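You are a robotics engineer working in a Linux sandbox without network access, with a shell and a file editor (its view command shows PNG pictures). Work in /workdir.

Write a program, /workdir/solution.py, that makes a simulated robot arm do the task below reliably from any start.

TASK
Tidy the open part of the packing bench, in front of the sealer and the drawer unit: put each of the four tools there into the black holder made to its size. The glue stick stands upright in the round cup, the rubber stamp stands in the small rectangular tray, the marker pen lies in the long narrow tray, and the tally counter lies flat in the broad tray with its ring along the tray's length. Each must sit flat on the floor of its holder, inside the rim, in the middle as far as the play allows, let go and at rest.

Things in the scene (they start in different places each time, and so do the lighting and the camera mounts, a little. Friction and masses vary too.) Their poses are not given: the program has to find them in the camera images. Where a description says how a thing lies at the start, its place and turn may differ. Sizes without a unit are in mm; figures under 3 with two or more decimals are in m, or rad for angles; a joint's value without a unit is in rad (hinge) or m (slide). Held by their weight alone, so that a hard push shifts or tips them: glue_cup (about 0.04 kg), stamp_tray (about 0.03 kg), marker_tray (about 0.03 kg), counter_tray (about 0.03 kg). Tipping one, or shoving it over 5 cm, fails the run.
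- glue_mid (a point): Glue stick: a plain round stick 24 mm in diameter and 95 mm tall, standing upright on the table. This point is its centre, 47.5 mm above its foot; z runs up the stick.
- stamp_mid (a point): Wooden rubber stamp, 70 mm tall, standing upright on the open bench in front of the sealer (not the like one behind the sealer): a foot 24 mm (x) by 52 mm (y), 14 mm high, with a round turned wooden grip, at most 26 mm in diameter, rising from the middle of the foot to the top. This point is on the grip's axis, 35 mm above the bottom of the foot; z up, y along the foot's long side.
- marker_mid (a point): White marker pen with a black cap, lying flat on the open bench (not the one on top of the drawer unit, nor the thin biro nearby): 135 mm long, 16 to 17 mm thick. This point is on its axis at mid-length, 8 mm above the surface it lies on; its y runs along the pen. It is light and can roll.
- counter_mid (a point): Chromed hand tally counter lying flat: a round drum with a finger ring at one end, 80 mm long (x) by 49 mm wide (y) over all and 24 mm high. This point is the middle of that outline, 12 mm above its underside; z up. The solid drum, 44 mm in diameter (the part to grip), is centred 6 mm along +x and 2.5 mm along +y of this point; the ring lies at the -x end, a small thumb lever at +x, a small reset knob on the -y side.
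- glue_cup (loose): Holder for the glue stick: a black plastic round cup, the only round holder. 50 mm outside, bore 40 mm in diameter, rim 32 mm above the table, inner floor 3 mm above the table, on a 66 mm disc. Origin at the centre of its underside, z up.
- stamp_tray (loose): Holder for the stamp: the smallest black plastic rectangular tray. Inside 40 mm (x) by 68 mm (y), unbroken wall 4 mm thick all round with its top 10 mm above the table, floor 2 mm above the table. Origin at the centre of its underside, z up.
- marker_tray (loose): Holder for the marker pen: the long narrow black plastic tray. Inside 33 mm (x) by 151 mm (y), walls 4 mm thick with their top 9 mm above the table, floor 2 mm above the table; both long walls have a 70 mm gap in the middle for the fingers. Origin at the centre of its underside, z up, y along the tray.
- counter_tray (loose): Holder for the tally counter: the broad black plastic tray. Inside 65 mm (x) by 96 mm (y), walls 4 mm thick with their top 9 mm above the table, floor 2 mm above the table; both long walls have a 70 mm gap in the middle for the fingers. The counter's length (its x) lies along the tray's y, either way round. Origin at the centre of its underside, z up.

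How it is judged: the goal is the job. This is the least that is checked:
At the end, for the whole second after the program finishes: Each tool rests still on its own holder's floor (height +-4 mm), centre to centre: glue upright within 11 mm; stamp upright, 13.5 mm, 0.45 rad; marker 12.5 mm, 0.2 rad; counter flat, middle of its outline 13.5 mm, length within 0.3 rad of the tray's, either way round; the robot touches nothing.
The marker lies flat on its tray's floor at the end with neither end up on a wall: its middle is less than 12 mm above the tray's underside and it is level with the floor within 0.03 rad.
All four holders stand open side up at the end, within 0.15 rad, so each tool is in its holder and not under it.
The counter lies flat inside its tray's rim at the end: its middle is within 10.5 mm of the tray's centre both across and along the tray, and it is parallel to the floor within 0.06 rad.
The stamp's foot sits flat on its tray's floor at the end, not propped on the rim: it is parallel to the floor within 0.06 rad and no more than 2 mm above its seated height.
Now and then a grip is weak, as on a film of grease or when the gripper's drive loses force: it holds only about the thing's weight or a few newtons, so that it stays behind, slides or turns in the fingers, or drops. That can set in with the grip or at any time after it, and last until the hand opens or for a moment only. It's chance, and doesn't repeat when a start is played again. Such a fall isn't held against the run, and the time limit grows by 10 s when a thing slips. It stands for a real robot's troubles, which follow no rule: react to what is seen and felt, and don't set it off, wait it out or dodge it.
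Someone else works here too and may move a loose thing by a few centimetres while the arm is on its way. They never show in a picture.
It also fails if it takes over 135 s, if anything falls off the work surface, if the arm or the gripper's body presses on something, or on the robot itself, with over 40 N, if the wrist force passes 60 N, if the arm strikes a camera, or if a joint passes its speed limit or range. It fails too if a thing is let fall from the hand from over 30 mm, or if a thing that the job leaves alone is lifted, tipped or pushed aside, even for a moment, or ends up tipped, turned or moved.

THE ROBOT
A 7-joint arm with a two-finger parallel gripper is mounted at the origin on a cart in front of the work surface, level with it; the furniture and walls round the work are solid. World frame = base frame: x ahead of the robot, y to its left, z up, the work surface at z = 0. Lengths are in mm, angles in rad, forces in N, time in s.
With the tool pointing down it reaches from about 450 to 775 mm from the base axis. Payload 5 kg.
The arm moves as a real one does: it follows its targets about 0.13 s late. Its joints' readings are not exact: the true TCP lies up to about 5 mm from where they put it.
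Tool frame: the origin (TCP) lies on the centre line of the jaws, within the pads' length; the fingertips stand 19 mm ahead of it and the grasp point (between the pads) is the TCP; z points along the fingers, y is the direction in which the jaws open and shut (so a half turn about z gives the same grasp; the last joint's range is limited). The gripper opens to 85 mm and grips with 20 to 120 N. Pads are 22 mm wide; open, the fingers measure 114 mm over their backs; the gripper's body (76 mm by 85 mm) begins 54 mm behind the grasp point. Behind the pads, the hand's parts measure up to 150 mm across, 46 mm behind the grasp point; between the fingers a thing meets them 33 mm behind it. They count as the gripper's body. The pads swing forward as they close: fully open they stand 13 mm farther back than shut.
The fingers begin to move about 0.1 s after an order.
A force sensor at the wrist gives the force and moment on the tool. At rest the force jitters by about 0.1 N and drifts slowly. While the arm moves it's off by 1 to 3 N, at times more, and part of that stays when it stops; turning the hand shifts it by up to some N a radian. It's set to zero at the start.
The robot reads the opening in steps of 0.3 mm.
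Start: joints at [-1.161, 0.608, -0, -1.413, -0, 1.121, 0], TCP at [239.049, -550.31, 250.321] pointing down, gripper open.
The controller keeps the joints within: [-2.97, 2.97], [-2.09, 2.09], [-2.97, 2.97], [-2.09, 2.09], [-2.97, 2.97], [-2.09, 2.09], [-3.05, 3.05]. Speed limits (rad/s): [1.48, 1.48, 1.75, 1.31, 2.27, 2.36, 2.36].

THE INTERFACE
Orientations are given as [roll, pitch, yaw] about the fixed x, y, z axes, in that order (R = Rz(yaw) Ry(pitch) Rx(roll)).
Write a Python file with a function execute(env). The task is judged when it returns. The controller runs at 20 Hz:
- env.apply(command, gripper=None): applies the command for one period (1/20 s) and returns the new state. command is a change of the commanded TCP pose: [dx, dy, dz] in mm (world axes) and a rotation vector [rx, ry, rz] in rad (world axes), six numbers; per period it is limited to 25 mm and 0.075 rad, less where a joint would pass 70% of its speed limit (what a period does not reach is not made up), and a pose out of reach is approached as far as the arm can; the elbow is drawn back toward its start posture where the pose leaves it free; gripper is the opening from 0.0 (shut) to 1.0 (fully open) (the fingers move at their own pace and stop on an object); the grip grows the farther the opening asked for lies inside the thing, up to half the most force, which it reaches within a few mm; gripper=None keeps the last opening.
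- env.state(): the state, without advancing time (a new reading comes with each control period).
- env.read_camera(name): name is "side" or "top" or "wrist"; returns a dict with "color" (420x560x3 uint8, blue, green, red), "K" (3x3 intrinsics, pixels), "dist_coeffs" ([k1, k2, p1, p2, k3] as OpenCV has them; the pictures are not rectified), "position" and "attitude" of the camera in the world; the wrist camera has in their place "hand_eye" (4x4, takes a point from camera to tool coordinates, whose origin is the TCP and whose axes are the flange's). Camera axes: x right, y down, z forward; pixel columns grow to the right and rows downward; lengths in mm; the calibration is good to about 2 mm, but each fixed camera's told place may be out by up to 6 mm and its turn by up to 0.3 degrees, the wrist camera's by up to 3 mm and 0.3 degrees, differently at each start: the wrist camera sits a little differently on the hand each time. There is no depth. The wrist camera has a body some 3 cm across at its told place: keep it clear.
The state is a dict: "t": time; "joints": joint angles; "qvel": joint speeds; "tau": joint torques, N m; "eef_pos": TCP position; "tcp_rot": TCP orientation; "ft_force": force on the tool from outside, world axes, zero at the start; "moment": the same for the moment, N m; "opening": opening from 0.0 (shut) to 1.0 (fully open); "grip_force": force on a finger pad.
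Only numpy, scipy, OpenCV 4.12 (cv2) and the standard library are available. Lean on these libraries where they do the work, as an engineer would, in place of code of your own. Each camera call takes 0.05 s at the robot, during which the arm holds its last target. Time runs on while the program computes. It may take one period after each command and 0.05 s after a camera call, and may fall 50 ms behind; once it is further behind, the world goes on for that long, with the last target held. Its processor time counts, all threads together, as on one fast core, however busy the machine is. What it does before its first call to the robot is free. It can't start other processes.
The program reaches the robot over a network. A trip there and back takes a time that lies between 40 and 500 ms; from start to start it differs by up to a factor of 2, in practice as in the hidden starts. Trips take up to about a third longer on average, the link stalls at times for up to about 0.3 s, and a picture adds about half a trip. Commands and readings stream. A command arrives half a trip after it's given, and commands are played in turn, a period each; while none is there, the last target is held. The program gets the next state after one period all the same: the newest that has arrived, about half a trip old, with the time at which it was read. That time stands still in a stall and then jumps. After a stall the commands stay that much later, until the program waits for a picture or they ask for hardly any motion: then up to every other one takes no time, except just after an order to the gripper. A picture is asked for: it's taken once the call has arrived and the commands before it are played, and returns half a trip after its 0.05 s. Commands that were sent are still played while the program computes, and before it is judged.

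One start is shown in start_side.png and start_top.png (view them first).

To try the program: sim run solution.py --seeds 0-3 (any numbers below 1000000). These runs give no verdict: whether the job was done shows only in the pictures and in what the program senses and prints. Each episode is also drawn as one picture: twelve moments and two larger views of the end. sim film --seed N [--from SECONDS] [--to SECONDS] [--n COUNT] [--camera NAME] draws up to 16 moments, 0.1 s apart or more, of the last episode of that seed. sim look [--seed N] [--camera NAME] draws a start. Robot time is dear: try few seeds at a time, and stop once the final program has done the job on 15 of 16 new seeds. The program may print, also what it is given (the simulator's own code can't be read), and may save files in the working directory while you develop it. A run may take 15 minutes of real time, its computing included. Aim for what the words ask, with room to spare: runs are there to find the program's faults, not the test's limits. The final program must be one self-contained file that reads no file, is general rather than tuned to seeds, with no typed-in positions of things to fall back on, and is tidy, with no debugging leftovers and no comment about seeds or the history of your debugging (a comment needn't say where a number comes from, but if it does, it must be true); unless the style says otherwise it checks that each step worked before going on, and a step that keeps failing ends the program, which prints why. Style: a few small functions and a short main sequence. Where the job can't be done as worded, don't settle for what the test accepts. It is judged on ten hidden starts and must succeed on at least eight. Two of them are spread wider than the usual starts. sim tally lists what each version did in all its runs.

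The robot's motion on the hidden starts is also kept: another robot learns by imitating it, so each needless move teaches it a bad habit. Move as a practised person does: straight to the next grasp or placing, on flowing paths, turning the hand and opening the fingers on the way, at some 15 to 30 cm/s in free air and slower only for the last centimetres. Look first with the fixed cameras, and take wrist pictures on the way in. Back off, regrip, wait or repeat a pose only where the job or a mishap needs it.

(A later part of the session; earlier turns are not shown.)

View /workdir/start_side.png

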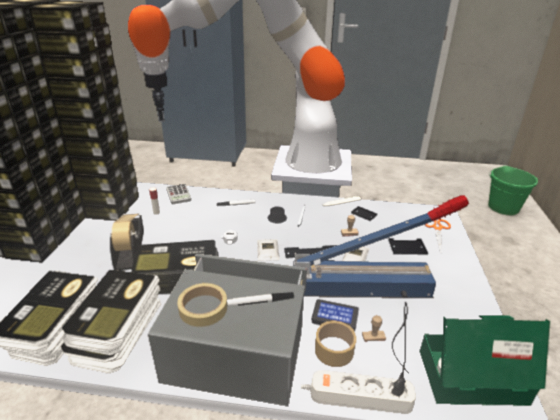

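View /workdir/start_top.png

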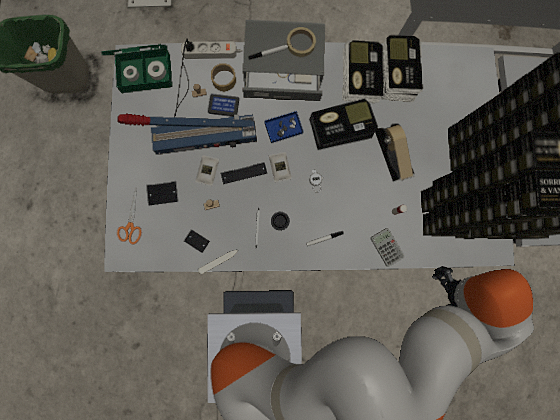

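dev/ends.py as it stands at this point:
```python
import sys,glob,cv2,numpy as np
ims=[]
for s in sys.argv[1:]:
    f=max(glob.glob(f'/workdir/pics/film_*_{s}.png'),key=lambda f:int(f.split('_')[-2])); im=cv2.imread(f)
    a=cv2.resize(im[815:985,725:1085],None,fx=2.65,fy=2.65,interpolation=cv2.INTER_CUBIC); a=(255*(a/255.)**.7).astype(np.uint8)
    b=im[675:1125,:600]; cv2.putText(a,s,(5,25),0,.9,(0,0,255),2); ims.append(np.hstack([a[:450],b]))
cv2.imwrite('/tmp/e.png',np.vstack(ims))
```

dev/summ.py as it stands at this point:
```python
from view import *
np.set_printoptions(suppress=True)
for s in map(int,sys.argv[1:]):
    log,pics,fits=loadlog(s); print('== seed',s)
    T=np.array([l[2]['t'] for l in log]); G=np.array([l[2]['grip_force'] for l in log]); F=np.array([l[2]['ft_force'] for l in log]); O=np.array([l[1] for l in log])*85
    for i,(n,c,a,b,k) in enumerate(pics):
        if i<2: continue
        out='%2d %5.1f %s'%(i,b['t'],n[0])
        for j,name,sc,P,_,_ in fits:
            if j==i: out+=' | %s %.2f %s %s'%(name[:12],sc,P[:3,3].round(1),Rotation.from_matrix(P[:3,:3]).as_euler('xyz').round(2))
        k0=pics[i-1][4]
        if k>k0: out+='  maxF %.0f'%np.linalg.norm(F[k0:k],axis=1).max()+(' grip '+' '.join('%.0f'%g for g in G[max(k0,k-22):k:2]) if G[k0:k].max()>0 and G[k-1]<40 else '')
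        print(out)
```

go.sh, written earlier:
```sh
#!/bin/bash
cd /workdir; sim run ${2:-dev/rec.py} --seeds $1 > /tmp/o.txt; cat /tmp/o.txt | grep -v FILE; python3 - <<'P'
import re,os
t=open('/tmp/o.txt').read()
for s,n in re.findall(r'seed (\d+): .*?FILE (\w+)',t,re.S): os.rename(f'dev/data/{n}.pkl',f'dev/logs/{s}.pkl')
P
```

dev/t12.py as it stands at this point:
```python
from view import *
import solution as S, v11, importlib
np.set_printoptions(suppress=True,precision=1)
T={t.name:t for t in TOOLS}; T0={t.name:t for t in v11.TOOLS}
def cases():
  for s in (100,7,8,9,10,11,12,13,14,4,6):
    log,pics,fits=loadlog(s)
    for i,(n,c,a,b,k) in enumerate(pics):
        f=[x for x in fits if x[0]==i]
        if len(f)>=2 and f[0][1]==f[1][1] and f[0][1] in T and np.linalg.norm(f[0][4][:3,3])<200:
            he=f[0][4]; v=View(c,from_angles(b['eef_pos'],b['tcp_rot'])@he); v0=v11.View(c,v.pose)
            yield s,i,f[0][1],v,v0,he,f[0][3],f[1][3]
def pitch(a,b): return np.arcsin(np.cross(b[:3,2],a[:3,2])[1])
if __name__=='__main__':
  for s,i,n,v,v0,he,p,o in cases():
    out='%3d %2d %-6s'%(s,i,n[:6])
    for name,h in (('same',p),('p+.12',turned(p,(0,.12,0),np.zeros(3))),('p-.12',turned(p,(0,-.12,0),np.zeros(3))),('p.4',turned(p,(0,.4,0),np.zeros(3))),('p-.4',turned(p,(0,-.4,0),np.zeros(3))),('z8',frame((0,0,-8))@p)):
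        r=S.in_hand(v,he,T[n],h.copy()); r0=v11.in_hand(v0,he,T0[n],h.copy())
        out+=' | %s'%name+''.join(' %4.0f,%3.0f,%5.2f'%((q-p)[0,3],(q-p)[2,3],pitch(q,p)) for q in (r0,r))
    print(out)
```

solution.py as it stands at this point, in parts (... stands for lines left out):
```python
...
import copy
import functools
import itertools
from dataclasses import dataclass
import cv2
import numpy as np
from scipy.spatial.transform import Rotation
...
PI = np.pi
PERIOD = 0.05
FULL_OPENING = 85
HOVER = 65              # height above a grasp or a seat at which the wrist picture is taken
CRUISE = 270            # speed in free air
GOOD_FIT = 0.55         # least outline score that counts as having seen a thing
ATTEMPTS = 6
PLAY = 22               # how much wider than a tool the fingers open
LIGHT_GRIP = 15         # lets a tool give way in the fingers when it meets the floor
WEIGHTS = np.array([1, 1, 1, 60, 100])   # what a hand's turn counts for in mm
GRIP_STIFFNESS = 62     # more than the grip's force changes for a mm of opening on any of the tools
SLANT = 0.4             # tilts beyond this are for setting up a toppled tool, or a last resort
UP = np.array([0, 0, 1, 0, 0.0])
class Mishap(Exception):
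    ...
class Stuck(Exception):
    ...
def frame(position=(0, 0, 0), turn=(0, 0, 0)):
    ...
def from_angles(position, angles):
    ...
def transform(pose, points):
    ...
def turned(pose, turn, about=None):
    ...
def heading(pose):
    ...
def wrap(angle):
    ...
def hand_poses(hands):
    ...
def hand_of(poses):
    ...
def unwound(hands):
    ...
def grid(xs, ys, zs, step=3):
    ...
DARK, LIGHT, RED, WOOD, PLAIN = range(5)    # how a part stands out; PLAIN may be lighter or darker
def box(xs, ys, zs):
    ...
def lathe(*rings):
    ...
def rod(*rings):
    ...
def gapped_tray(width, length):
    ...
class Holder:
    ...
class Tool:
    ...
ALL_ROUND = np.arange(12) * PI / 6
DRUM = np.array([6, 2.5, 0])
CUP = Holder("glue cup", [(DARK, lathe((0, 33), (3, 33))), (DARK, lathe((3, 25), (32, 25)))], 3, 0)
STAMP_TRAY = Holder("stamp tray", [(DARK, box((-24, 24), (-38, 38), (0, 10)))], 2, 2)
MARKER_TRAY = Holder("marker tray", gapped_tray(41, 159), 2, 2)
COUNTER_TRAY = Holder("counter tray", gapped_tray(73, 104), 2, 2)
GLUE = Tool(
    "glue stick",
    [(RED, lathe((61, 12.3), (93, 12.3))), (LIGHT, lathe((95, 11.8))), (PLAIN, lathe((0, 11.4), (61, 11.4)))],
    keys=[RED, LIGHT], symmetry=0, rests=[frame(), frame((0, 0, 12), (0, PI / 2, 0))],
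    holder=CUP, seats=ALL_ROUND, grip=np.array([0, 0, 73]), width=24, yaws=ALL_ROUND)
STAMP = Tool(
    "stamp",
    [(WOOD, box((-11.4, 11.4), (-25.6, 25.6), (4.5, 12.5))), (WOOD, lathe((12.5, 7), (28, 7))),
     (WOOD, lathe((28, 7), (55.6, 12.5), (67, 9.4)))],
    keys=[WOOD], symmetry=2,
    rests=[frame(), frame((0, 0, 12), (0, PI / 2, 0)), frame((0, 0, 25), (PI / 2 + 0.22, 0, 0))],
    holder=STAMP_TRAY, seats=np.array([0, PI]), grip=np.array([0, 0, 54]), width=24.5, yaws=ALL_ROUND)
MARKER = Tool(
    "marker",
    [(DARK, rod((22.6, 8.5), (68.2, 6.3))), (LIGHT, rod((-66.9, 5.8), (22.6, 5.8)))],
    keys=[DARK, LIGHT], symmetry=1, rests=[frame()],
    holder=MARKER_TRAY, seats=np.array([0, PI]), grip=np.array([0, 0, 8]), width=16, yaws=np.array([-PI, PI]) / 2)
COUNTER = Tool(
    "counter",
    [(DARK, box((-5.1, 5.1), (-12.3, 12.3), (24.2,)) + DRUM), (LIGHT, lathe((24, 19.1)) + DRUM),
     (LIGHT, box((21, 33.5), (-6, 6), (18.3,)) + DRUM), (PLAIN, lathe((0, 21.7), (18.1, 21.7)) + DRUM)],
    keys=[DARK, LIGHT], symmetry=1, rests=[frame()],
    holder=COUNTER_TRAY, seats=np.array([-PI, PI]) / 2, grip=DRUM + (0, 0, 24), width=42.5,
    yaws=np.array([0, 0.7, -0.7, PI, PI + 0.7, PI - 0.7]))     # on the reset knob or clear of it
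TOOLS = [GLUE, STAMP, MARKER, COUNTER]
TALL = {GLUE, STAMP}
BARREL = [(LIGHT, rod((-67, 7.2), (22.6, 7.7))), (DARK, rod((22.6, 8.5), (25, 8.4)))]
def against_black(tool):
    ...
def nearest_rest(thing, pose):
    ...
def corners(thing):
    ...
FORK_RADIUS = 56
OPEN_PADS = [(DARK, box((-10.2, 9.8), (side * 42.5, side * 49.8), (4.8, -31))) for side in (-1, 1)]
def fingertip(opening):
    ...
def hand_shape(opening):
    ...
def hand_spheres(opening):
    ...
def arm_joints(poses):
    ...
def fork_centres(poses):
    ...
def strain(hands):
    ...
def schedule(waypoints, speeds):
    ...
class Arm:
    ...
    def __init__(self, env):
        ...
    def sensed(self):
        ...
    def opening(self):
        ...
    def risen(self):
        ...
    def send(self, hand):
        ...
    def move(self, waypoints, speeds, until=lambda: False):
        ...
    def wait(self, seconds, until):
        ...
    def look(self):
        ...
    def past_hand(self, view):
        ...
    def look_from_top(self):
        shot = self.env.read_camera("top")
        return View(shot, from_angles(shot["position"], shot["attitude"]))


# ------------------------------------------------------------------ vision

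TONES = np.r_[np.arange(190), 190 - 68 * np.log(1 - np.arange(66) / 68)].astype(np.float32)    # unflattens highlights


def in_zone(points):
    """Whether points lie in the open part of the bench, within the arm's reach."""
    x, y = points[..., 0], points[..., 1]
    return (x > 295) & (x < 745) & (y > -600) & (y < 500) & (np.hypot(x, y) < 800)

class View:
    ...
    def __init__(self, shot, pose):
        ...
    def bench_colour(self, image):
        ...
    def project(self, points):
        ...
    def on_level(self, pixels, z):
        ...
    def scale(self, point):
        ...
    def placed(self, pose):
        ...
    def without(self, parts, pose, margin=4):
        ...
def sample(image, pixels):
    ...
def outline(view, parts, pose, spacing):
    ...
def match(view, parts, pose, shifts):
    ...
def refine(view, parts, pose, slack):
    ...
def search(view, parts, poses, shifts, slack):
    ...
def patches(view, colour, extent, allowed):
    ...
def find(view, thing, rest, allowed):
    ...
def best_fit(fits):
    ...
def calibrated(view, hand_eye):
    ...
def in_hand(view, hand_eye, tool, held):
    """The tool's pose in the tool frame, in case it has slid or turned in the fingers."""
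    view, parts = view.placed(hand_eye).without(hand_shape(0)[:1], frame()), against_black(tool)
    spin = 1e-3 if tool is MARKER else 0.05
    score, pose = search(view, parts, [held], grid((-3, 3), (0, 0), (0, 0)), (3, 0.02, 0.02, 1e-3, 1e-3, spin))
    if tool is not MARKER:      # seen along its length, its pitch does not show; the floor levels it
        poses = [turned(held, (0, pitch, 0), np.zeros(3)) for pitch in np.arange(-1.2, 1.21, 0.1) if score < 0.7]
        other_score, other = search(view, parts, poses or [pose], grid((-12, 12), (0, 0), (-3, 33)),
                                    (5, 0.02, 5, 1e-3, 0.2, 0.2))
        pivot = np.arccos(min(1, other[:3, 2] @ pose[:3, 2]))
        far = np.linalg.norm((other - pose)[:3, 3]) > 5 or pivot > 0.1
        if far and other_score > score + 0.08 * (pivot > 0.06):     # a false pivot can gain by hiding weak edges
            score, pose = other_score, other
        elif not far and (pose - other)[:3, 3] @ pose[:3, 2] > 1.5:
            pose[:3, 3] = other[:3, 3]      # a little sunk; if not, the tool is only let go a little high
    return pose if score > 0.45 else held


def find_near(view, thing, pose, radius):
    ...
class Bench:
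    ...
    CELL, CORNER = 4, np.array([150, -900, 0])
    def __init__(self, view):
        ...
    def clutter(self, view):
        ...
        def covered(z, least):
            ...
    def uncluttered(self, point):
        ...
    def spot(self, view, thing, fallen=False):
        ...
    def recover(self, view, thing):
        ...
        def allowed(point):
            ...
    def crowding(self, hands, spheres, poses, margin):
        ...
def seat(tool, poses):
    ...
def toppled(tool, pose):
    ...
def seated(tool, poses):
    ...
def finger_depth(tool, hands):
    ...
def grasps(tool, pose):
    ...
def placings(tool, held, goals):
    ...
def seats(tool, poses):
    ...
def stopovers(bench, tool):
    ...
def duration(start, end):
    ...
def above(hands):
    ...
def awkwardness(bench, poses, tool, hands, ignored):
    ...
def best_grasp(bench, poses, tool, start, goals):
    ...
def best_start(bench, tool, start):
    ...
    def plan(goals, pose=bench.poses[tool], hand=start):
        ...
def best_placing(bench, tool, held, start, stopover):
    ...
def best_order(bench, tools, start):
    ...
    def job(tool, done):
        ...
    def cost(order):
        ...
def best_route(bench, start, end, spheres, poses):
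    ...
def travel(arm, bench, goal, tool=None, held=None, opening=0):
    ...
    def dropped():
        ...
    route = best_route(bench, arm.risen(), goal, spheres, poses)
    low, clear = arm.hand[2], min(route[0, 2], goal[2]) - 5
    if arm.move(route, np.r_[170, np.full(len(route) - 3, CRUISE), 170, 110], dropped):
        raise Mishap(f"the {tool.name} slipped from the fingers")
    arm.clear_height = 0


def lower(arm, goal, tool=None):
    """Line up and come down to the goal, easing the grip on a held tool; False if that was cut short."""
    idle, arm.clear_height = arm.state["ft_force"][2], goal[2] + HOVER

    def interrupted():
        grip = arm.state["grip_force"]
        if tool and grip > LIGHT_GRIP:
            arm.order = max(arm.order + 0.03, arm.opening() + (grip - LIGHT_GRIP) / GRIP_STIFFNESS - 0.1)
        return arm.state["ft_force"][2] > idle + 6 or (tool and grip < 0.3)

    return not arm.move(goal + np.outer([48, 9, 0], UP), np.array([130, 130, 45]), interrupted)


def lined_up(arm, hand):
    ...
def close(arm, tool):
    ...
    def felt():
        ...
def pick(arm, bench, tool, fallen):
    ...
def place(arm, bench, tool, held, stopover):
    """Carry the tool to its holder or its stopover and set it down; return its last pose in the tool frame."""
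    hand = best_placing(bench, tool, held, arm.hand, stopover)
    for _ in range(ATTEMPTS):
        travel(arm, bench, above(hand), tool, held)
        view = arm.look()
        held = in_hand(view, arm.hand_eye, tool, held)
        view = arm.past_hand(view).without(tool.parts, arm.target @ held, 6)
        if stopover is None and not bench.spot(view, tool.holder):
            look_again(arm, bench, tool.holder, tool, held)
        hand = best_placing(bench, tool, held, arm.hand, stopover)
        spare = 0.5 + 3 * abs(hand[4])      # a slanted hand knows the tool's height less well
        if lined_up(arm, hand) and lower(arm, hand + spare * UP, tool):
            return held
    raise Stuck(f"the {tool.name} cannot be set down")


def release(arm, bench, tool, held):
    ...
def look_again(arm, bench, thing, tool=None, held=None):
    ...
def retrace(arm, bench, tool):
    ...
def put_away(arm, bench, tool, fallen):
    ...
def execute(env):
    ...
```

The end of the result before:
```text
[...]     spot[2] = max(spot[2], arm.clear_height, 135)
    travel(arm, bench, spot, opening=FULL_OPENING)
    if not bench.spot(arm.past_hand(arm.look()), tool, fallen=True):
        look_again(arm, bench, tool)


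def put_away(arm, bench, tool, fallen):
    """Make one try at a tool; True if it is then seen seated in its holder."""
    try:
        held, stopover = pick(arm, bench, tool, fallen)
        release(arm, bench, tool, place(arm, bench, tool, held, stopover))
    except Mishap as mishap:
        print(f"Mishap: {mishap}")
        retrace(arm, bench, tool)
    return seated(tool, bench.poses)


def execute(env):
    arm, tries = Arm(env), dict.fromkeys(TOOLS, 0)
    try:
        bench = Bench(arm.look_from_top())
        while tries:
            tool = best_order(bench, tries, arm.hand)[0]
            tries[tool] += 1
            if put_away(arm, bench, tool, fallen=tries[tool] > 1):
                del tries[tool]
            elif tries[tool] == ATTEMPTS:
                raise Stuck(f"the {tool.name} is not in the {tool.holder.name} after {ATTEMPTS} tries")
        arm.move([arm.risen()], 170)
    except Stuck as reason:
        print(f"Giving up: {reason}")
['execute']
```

```bash
cd /workdir && python3 - <<'P'
s=open('solution.py').read()
a='''TONES = np.r_[np.arange(190), 190 - 68 * np.log(1 - np.arange(66) / 68)].astype(np.float32)    # unflattens highlights
'''
assert a in s
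s=s.replace(a,'''# Stretches the highlights, which the cameras compress, so that white things still show on a bright bench.
TONES = np.r_[np.arange(190), 190 - 68 * np.log(1 - np.arange(66) / 68)].astype(np.float32)
''')
open('solution.py','w').write(s)
P
sim run solution.py --seeds 200-203; python3 dev/ends.py 200 201 202 203
```

View /tmp/e.png

```text
seed 200: ran (35.04 s, 1.2 s of it while the program computed)
  peaks (forces smoothed over 0.04 s; joint_speed as a share of its limit): {'wrist_N': 3.89, 'joint_speed': 0.56}
seed 201: ran (33.71 s, 0.82 s of it while the program computed)
  peaks (forces smoothed over 0.04 s; joint_speed as a share of its limit): {'wrist_N': 6.79, 'joint_speed': 0.51}
seed 202: ran (38.87 s, 1.43 s of it while the program computed)
  peaks (forces smoothed over 0.04 s; joint_speed as a share of its limit): {'wrist_N': 42.26, 'joint_speed': 0.56}
seed 203: ran (36.76 s, 1.26 s of it while the program computed)
  peaks (forces smoothed over 0.04 s; joint_speed as a share of its limit): {'wrist_N': 7.49, 'joint_speed': 0.55}; upsets: ['glue was moved 23 mm at 27.2 s']
seed 200 drawn, picture: /workdir/pics/film_65_200.png
seed 201 drawn, picture: /workdir/pics/film_65_201.png
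seed 202 drawn, picture: /workdir/pics/film_65_202.png
seed 203 drawn, picture: /workdir/pics/film_65_203.png
4 run
```

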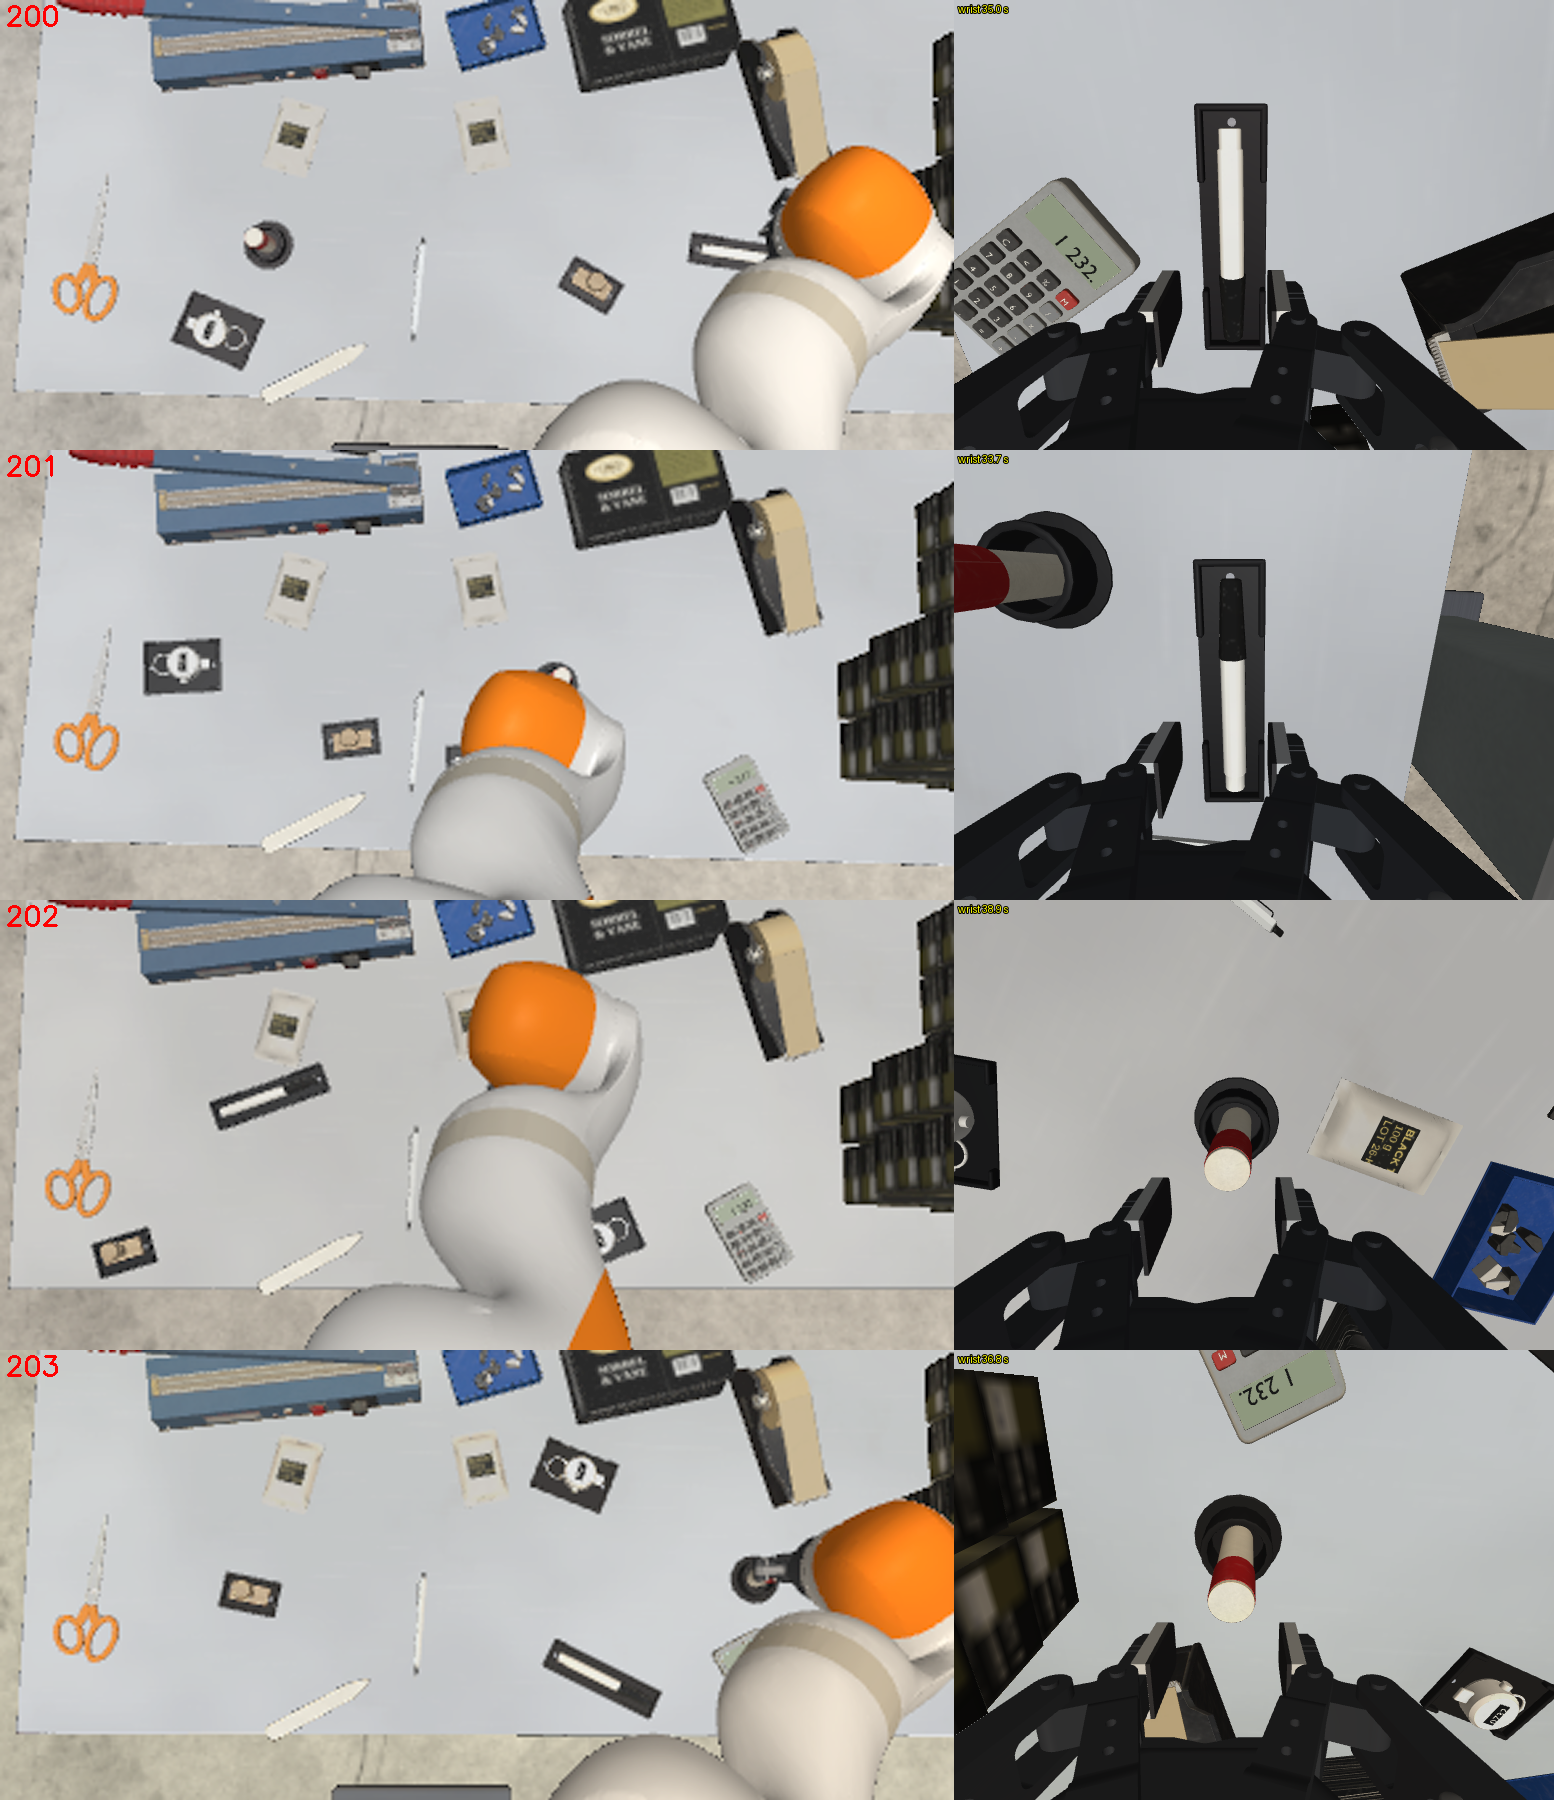

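```bash
cd /workdir && cp pics/film_65_202.png /tmp/f202.png; sim film --seed 202 --n 16 --camera wrist; cp $(ls -t pics/part_* | head -1) /tmp/p202.png; dev/go.sh 202; cd dev; python3 summ.py 202 | cut -c1-250
```

View /tmp/p202.png

```text
picture: /workdir/pics/part_2_202.png
seed 202: ran (30.85 s, 0.58 s of it while the program computed)
  peaks (forces smoothed over 0.04 s; joint_speed as a share of its limit): {'wrist_N': 5.88, 'joint_speed': 0.56}
  printed:
seed 202 drawn, picture: /workdir/pics/film_66_202.png
1 run
== seed 202
 2   2.7 w | counter 0.90 [ 494.3 -380.4    1.7] [ 0.   -0.    1.44]  maxF 3
 3   5.9 w | counter 0.97 [ 6.2  2.  24. ] [-3.14  0.   -2.45] | counter 0.97 [ 5.5  2.  24.2] [-3.12  0.03 -2.45] | counter tray 0.94 [ 368.6 -264.2    1.9] [ 0.   -0.   -2.75]  maxF 7
 4   7.4 w | counter 0.92 [ 369.2 -264.1    4.4] [ 0.   -0.    1.95]  maxF 2 grip 60 39 38 26 24 23 18 17 15 14 0
 5   9.2 w | stamp 1.00 [ 488.7 -165.2    1.7] [-0.    0.    0.17]  maxF 2
 6  13.9 w | stamp 0.72 [-1.2  0.  54. ] [ 3.14 -0.   -0.02] | stamp 0.74 [-1.5  0.  52. ] [-3.14 -0.05  0.01] | stamp tray 0.95 [342.1 371.    1.9] [-0.   -0.   -2.84]  maxF 5
 7  15.3 w | stamp 0.89 [341.7 371.    4.4] [-0.    0.    0.28]  maxF 3 grip 37 37 33 26 24 23 19 18 17 16 0
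 8  17.6 w | marker 0.95 [403.9 172.4   1.4] [-0.   -0.    3.12]  maxF 2
 9  20.7 w | barrel 0.74 [ 0.1  0.  23.3] [ 3.14  0.   -1.57] | marker tray 0.92 [554.  182.9   2.4] [-0.    0.   -2.78]  maxF 4
10  22.2 w | barrel 0.81 [554.1 182.9   4.9] [ 0.   -0.   -2.78]  maxF 2 grip 49 37 36 26 25 24 20 18 17 15 0
11  24.2 w | glue stick 0.82 [638.8 -14.2   2. ] [-0.   -0.   -0.03]  maxF 5
12  27.2 w | glue stick 0.82 [ 0.8  0.  73. ] [3.14 0.   2.09] | glue stick 0.81 [-0.6  0.  73. ] [3.13 0.01 2.08] | glue cup 0.98 [ 556.6 -142.1    2.1] [0.   0.   0.03]  maxF 3
13  28.7 w | glue stick 0.80 [ 556.2 -141.4    5.6] [ 0.   -0.    0.05]  maxF 1 grip 25 18 16 13 11 11 11 11 11 11 0
```

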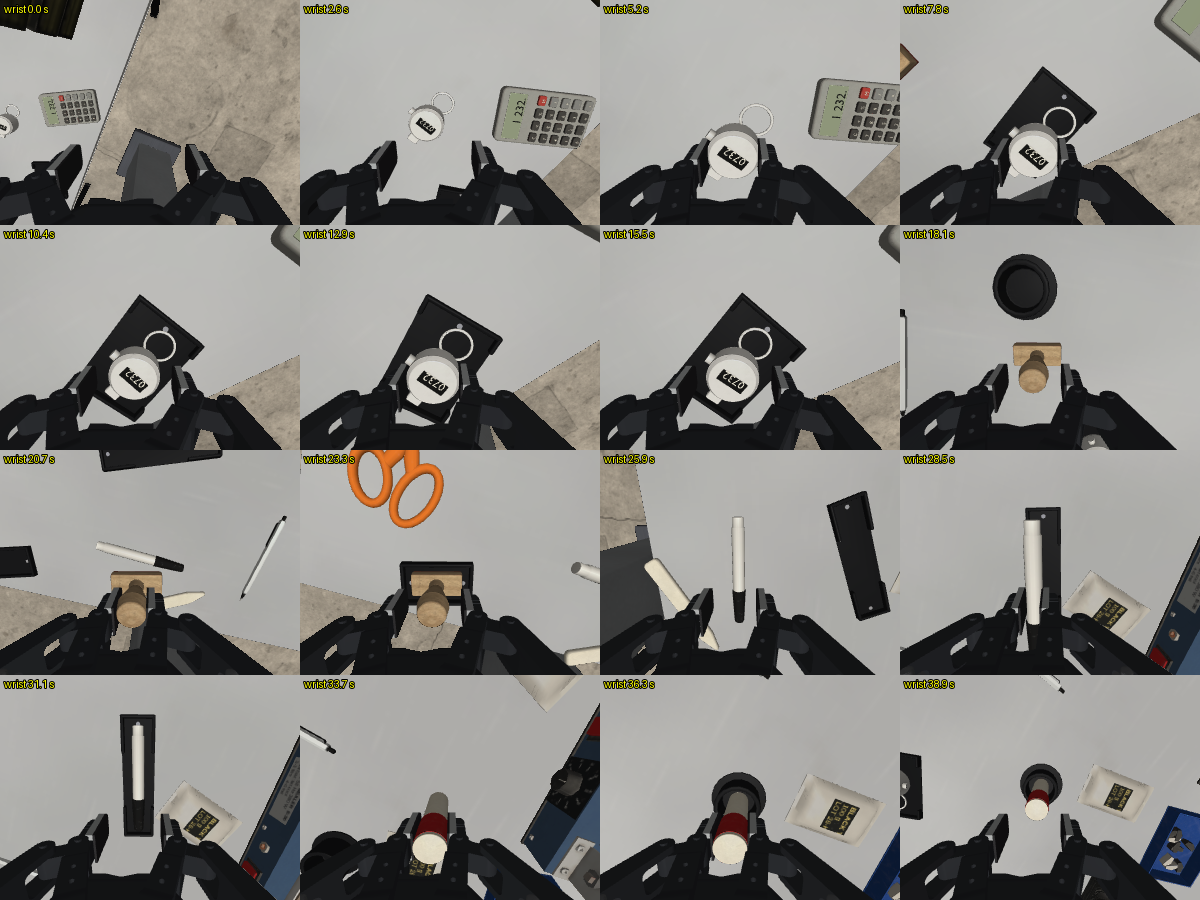

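```bash
cd /workdir && cp solution.py dev/v11.py && python3 - <<'P'
s=open('solution.py').read()
def rep(a,b):
    global s
    assert s.count(a)==1,a; s=s.replace(a,b)
rep('''        elif not far and (pose - other)[:3, 3] @ pose[:3, 2] > 1.5:
            pose[:3, 3] = other[:3, 3]      # a little sunk; if not, the tool is only let go a little high
''','''        elif 1.5 < sunk < 12 and other_score > score - 0.1 and (pivot < 0.1 or tool not in TALL):
            pose[:3, 3] = other[:3, 3]      # if it has not sunk after all, it is only let go a little high
''')
rep('''        pivot = np.arccos(min(1, other[:3, 2] @ pose[:3, 2]))
''','''        pivot, sunk = np.arccos(min(1, other[:3, 2] @ pose[:3, 2])), (pose - other)[:3, 3] @ pose[:3, 2]
''')
rep('''def lower(arm, goal, tool=None):''','''def ease(arm):
    """Slacken the grip by a step that cannot overshoot a light one by much, however late the readings are."""
    excess = arm.state["grip_force"] - LIGHT_GRIP
    if excess > 0:
        arm.order = max(arm.order + 0.03, arm.opening() + excess / GRIP_STIFFNESS - 0.1)


def lower(arm, goal, tool=None):''')
rep('''        grip = arm.state["grip_force"]
        if tool and grip > LIGHT_GRIP:
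            arm.order = max(arm.order + 0.03, arm.opening() + (grip - LIGHT_GRIP) / GRIP_STIFFNESS - 0.1)
        return arm.state["ft_force"][2] > idle + 6 or (tool and grip < 0.3)
''','''        ease(arm)
        return arm.state["ft_force"][2] > idle + 6 or (tool and arm.state["grip_force"] < 0.3)
''')
rep('''        travel(arm, bench, above(hand), tool, held)
        view = arm.look()
''','''        travel(arm, bench, above(hand), tool, held)
        ease(arm)
        view = arm.look()
''')
rep("Slacken the grip by a step that cannot overshoot a light one by much, however late the readings are.","Slacken the grip towards a light one, by a cautious step because the readings come late.")
open('solution.py','w').write(s)
P
cd dev; sed -i "s/for s in (100,7,8,9,10,11,12,13,14,4,6)/for s in (202,3,18,7,8,9,10,11,12,13,14,4,6)/; s/('p+.12',.*('z8'/('z4',frame((0,0,-4))@p),('z8p',frame((0,0,-6))@turned(p,(0,.15,0),np.zeros(3))),('z11',frame((0,0,-11))@p),('z8'/" t12.py; python3 t12.py
```

```text
202  3 counte | same   -0, -0,-0.00   -0, -0,-0.00 | z4   -0, -0, 0.00   -0, -0, 0.00 | z8p   -0, -0,-0.02   -0, -0,-0.02 | z11   -1,  1,-0.03   -1,  1,-0.03 | z8   -1, -0,-0.03   -1, -0,-0.03
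202  6 stamp  | same   -1, -0,-0.00   -1, -0,-0.00 | z4   -0, -2,-0.00   -0, -2,-0.00 | z8p   -0, -2,-0.05   -0, -2,-0.05 | z11   -0, -2,-0.05   -0, -2,-0.05 | z8   -0, -2,-0.05   -0, -2,-0.05
202 12 glue s | same   -0,  0,-0.00   -0,  0,-0.00 | z4   -1,  0,-0.01   -1,  0,-0.01 | z8p   -1,  0,-0.01   -1,  0,-0.01 | z11   -1, -0,-0.02   -1, -0,-0.02 | z8   -1, -0,-0.02   -1, -0,-0.02
  3  3 counte | same    0, -0,-0.00    0, -0,-0.00 | z4    0, -0, 0.00    0, -0, 0.00 | z8p   -0, -0,-0.02   -0, -0,-0.02 | z11    0, -0,-0.00    0, -0,-0.00 | z8    1, -1, 0.00    1, -1, 0.00
  3  9 stamp  | same   -0, -0, 0.00   -0, -0, 0.00 | z4   -0, -1,-0.00   -0, -1,-0.00 | z8p   -0, -1,-0.00   -0, -1,-0.00 | z11    0, -2,-0.00    0, -2,-0.00 | z8    0, -2,-0.01    0, -2,-0.01
  3 13 glue s | same   -0,  0,-0.00   -0,  0,-0.00 | z4   -1,  0,-0.01   -1,  0,-0.01 | z8p   -1,  0,-0.01   -1,  0,-0.01 | z11   -1,  0,-0.01   -1,  0,-0.01 | z8   -1,  0,-0.01   -1,  0,-0.01
 18  3 stamp  | same   -2, 10, 0.08   -2, 10, 0.08 | z4   -1,  4, 0.04   -1,  4, 0.04 | z8p    1, -0, 0.01    1, -0, 0.01 | z11   -2,  9, 0.07   -2,  9, 0.07 | z8   -3, 10, 0.08   -3, 10, 0.08
 18  7 glue s | same   -0,  0,-0.00   -0,  0,-0.00 | z4   -2,  2,-0.01   -2,  2,-0.01 | z8p   -2,  2,-0.01   -2,  2,-0.01 | z11   -2,  2,-0.01   -2,  2,-0.01 | z8   -2,  2,-0.01   -2,  2,-0.01
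 18 10 counte | same    0,  0,-0.00   -7,  5,-0.00 | z4    2, -4,-0.00   -1,  1,-0.00 | z8p    7, -6, 0.15   -1,  1, 0.15 | z11   -1,  1,-0.03   -1,  1,-0.03 | z8    4, -8,-0.00    4, -8,-0.00
  7  5 glue s | same   -0, -0, 0.00   -0, -0, 0.00 | z4    2, -4, 0.00    2, -4, 0.00 | z8p   -4,  2, 0.04   -4,  2, 0.04 | z11   -2,  1, 0.02   -2,  1, 0.02 | z8   -2,  1, 0.02   -2,  1, 0.02
  7  8 glue s | same    0,  0, 0.00    0,  0, 0.00 | z4   -0,  3, 0.05   -0,  3, 0.05 | z8p   -0,  2, 0.04   -0,  2, 0.04 | z11   -0,  2, 0.06   -0,  2, 0.06 | z8   -0,  2, 0.07   -0,  2, 0.07
  7 16 stamp  | same    0,  0, 0.00    0,  0, 0.00 | z4    0, -4, 0.00    0, -4, 0.00 | z8p    8, -7, 0.15    8, -7, 0.15 | z11    0,-11, 0.00    0,-11, 0.00 | z8    0, -8, 0.00    0, -8, 0.00
  7 19 stamp  | same    0,  0,-0.00    0,  0,-0.00 | z4    0,  5,-0.09    0,  5,-0.09 | z8p   -0,  2,-0.02   -0,  2,-0.02 | z11    0,  5,-0.08    0,  5,-0.08 | z8   -0,  2,-0.02   -0,  2,-0.02
  7 22 stamp  | same   -4, -0,-0.00   -4, -0,-0.00 | z4   -2, -4,-0.24   -2, -4,-0.24 | z8p   -2, -4,-0.24   -2, -4,-0.24 | z11   -2, -3,-0.24   -2, -3,-0.24 | z8   -2, -4,-0.24   -2, -4,-0.24
  7 23 stamp  | same    0,  0, 0.00    0,  0, 0.00 | z4   -0,  1, 0.00   -0,  1, 0.00 | z8p   -0,  0, 0.00   -0,  0, 0.00 | z11   -0,  1, 0.00   -0,  1, 0.00 | z8   -0,  1, 0.02   -0,  1, 0.02
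  7 28 counte | same   -2, -0,-0.00   -2, -0,-0.00 | z4   -3, -2,-0.14   -3, -2,-0.14 | z8p    6, -6, 0.15    6, -6, 0.15 | z11   -3, -2,-0.13   -3, -2,-0.13 | z8    3, -5, 0.00    3, -5, 0.00
  8  5 stamp  | same   -3,  3, 0.26   -3,  3, 0.26 | z4   -3,  2, 0.27   -3,  2, 0.27 | z8p    4, -5,-0.26    4, -5,-0.26 | z11   -3,  2, 0.26   -3,  2, 0.26 | z8   -3,  2, 0.27   -3,  2, 0.27
  8  6 stamp  | same   -0,  0, 0.00   -0,  0, 0.00 | z4    2, -4,-0.00    2, -4,-0.00 | z8p    4,-10, 0.15    4,-10, 0.15 | z11    3,-11, 0.00    1, -3, 0.00 | z8    3, -8,-0.00    0, -1,-0.00
  8 11 counte | same    0, -0, 0.00    0, -0, 0.00 | z4    2, -4, 0.00    2, -4, 0.00 | z8p    5, -5, 0.15    5, -5, 0.15 | z11    7,-11, 0.00    5, -5, 0.00 | z8    3, -8, 0.00    5, -5, 0.00
  8 14 counte | same   -0,  0,-0.00   -0,  0,-0.00 | z4   -8,  4,-0.23   -8,  4,-0.23 | z8p    7,  4, 1.35    7,  4, 1.35 | z11   -8,  4,-0.26   -8,  4,-0.26 | z8   -8,  4,-0.23   -8,  4,-0.23
  8 15 counte | same   -1, -0, 0.00   -1, -0, 0.00 | z4    2, -4, 0.00   -4, -0, 0.00 | z8p   -4, -1,-0.22   -4, -1,-0.22 | z11   -4, -0,-0.22   -4, -0,-0.22 | z8   -4, -1,-0.21   -4, -1,-0.21
  8 28 glue s | same   -0,  0, 0.00   -0,  0, 0.00 | z4    0, -6, 0.21    0, -6, 0.21 | z8p    0, -6, 0.21    0, -6, 0.21 | z11    0, -6, 0.22    0, -6, 0.22 | z8   -0, -2, 0.15   -0, -2, 0.15
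  9  3 stamp  | same   -0, -0,-0.00   -0, -0,-0.00 | z4    2, -4,-0.00    2, -4,-0.00 | z8p    1, -5,-0.05    1, -5,-0.05 | z11    1, -3,-0.03    1, -3,-0.03 | z8    1, -3,-0.00    1, -3,-0.00
  9  6 glue s | same    0,  0,-0.00    0,  0,-0.00 | z4   -2,  1,-0.02   -2,  1,-0.02 | z8p   -2,  1,-0.02   -2,  1,-0.02 | z11   -2,  1,-0.02   -2,  1,-0.02 | z8   -2,  1,-0.02   -2,  1,-0.02
  9 12 counte | same    0, -0,-0.00    0, -0,-0.00 | z4    3, -4, 0.00   -1,  0, 0.00 | z8p    7, -7, 0.15    0, -0, 0.15 | z11   -1,  1,-0.03   -1,  1,-0.03 | z8   -1,  0,-0.03   -1,  0,-0.03
 10  3 counte | same   -0, -0,-0.00   -0, -0,-0.00 | z4    0, -1, 0.00    0, -1, 0.00 | z8p    0, -1,-0.02    0, -1,-0.02 | z11    0, -3,-0.12    0, -3,-0.12 | z8   -0, -1,-0.02   -0, -1,-0.02
 10  6 stamp  | same   -0, -0,-0.00   -0, -0,-0.00 | z4    2, -4,-0.00    2, -4,-0.00 | z8p   -0, -4,-0.07   -0, -4,-0.07 | z11    0, -2,-0.03    0, -2,-0.03 | z8    0, -2,-0.03    0, -2,-0.03
 10  9 glue s | same   -0,  0,-0.00   -0,  0,-0.00 | z4   -2, -0,-0.02   -2, -0,-0.02 | z8p   -2,  0,-0.02   -2,  0,-0.02 | z11   -2, -0,-0.02   -2, -0,-0.02 | z8   -2, -0,-0.02   -2, -0,-0.02
 11  3 stamp  | same   -0,  0,-0.00   -0,  0,-0.00 | z4   -0, -0,-0.00   -0, -0,-0.00 | z8p   -0, -1,-0.01   -0, -1,-0.01 | z11   -0, -0,-0.01   -0, -0,-0.01 | z8   -0, -0,-0.01   -0, -0,-0.01
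 11  9 counte | same   -2,  2, 0.00   -2,  2, 0.00 | z4    2, -4, 0.00   -0,  1, 0.00 | z8p   -1,  1,-0.00   -1,  1,-0.00 | z11   -2,  2,-0.04   -2,  2,-0.04 | z8   -2,  2,-0.02   -2,  2,-0.02
 11 12 glue s | same   -0,  0,-0.00   -0,  0,-0.00 | z4   -1,  0,-0.02   -1,  0,-0.02 | z8p   -2,  0,-0.02   -2,  0,-0.02 | z11   -2,  0,-0.02   -2,  0,-0.02 | z8   -2,  0,-0.02   -2,  0,-0.02
 12  3 glue s | same   -0, -0,-0.00   -0, -0,-0.00 | z4   -1, -1,-0.00   -1, -1,-0.00 | z8p   -1, -1,-0.02   -1, -1,-0.02 | z11   -1, -1,-0.02   -1, -1,-0.02 | z8   -1, -1,-0.01   -1, -1,-0.01
 12  9 stamp  | same    1,  0,-0.00    1,  0,-0.00 | z4    0, -2,-0.00    0, -2,-0.00 | z8p    1, -3,-0.05    1, -3,-0.05 | z11    0, -2,-0.05    0, -2,-0.05 | z8    0, -2,-0.05    0, -2,-0.05
 12 12 counte | same   -0, -0,-0.00   -0, -0,-0.00 | z4    2, -2, 0.00    2, -2, 0.00 | z8p    7, -5, 0.15    2, -2, 0.15 | z11    3, -3, 0.03    3, -3, 0.03 | z8    4, -8, 0.00    2, -2, 0.00
 13  3 counte | same   -0, -0,-0.00   -0, -0,-0.00 | z4    0, -2, 0.00    0, -2, 0.00 | z8p    0, -1,-0.02    0, -1,-0.02 | z11    0, -2,-0.02    0, -2,-0.02 | z8    0, -1,-0.02    0, -1,-0.02
 13  9 stamp  | same   -0,  0,-0.00   -0,  0,-0.00 | z4   -0, -1,-0.00   -0, -1,-0.00 | z8p   -0, -1,-0.02   -0, -1,-0.02 | z11   -0, -2,-0.03   -0, -2,-0.03 | z8   -0, -1,-0.03   -0, -1,-0.03
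 13 13 glue s | same   -0,  0,-0.00   -0,  0,-0.00 | z4   -2,  0,-0.02   -2,  0,-0.02 | z8p   -2,  0,-0.02   -2,  0,-0.02 | z11   -2,  0,-0.02   -2,  0,-0.02 | z8   -2,  0,-0.02   -2,  0,-0.02
 14  3 glue s | same   -0,  0,-0.00   -0,  0,-0.00 | z4   -1,  0,-0.01   -1,  0,-0.01 | z8p   -1,  0,-0.01   -1,  0,-0.01 | z11   -1,  0,-0.01   -1,  0,-0.01 | z8   -1,  0,-0.01   -1,  0,-0.01
 14  6 stamp  | same    0, -0,-0.00    0, -0,-0.00 | z4    2, -4,-0.00    2, -4,-0.00 | z8p    0, -2,-0.03    0, -2,-0.03 | z11    0, -3,-0.04    0, -3,-0.04 | z8    0, -3,-0.04    0, -3,-0.04
 14 12 counte | same   -5,  7,-0.03   -5,  7,-0.03 | z4   -3,  5,-0.01   -3,  5,-0.01 | z8p   -3,  6,-0.00   -3,  6,-0.00 | z11   -4,  6,-0.04   -4,  6,-0.04 | z8  -13, 13,-0.23  -13, 13,-0.23
  4  3 counte | same    0, -0,-0.00    0, -0,-0.00 | z4    3, -4, 0.00   -1,  1, 0.00 | z8p    7, -7, 0.15   -0, -0, 0.15 | z11   -1,  1,-0.03   -1,  1,-0.03 | z8   -1,  0,-0.03   -1,  0,-0.03
  4  6 stamp  | same   -0,  0,-0.00   -0,  0,-0.00 | z4   -1,  1,-0.02   -1,  1,-0.02 | z8p   -1,  2,-0.01   -1,  2,-0.01 | z11   -1,  1,-0.01   -1,  1,-0.01 | z8   -1,  1,-0.02   -1,  1,-0.02
  4  9 glue s | same    0,  0,-0.00    0,  0,-0.00 | z4   -1, -1,-0.02   -1, -1,-0.02 | z8p   -1, -0,-0.02   -1, -0,-0.02 | z11   -1, -1,-0.02   -1, -1,-0.02 | z8   -1, -1,-0.02   -1, -1,-0.02
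  6  3 counte | same   -0, -0,-0.00   -0, -0,-0.00 | z4   -1,  1,-0.03   -1,  1,-0.03 | z8p   -1,  1,-0.02   -1,  1,-0.02 | z11   -1, -0,-0.08   -1, -0,-0.08 | z8   -1,  1,-0.03   -1,  1,-0.03
  6  6 stamp  | same   -0,  0,-0.00   -0,  0,-0.00 | z4    0, -1,-0.00    0, -1,-0.00 | z8p   -0, -0,-0.01   -0, -0,-0.01 | z11    0, -1,-0.01    0, -1,-0.01 | z8    0, -1,-0.01    0, -1,-0.01
  6  9 glue s | same   -0,  0,-0.00   -0,  0,-0.00 | z4   -2,  0,-0.02   -2,  0,-0.02 | z8p   -2,  0,-0.02   -2,  0,-0.02 | z11   -2,  0,-0.02   -2,  0,-0.02 | z8   -2,  0,-0.02   -2,  0,-0.02
```

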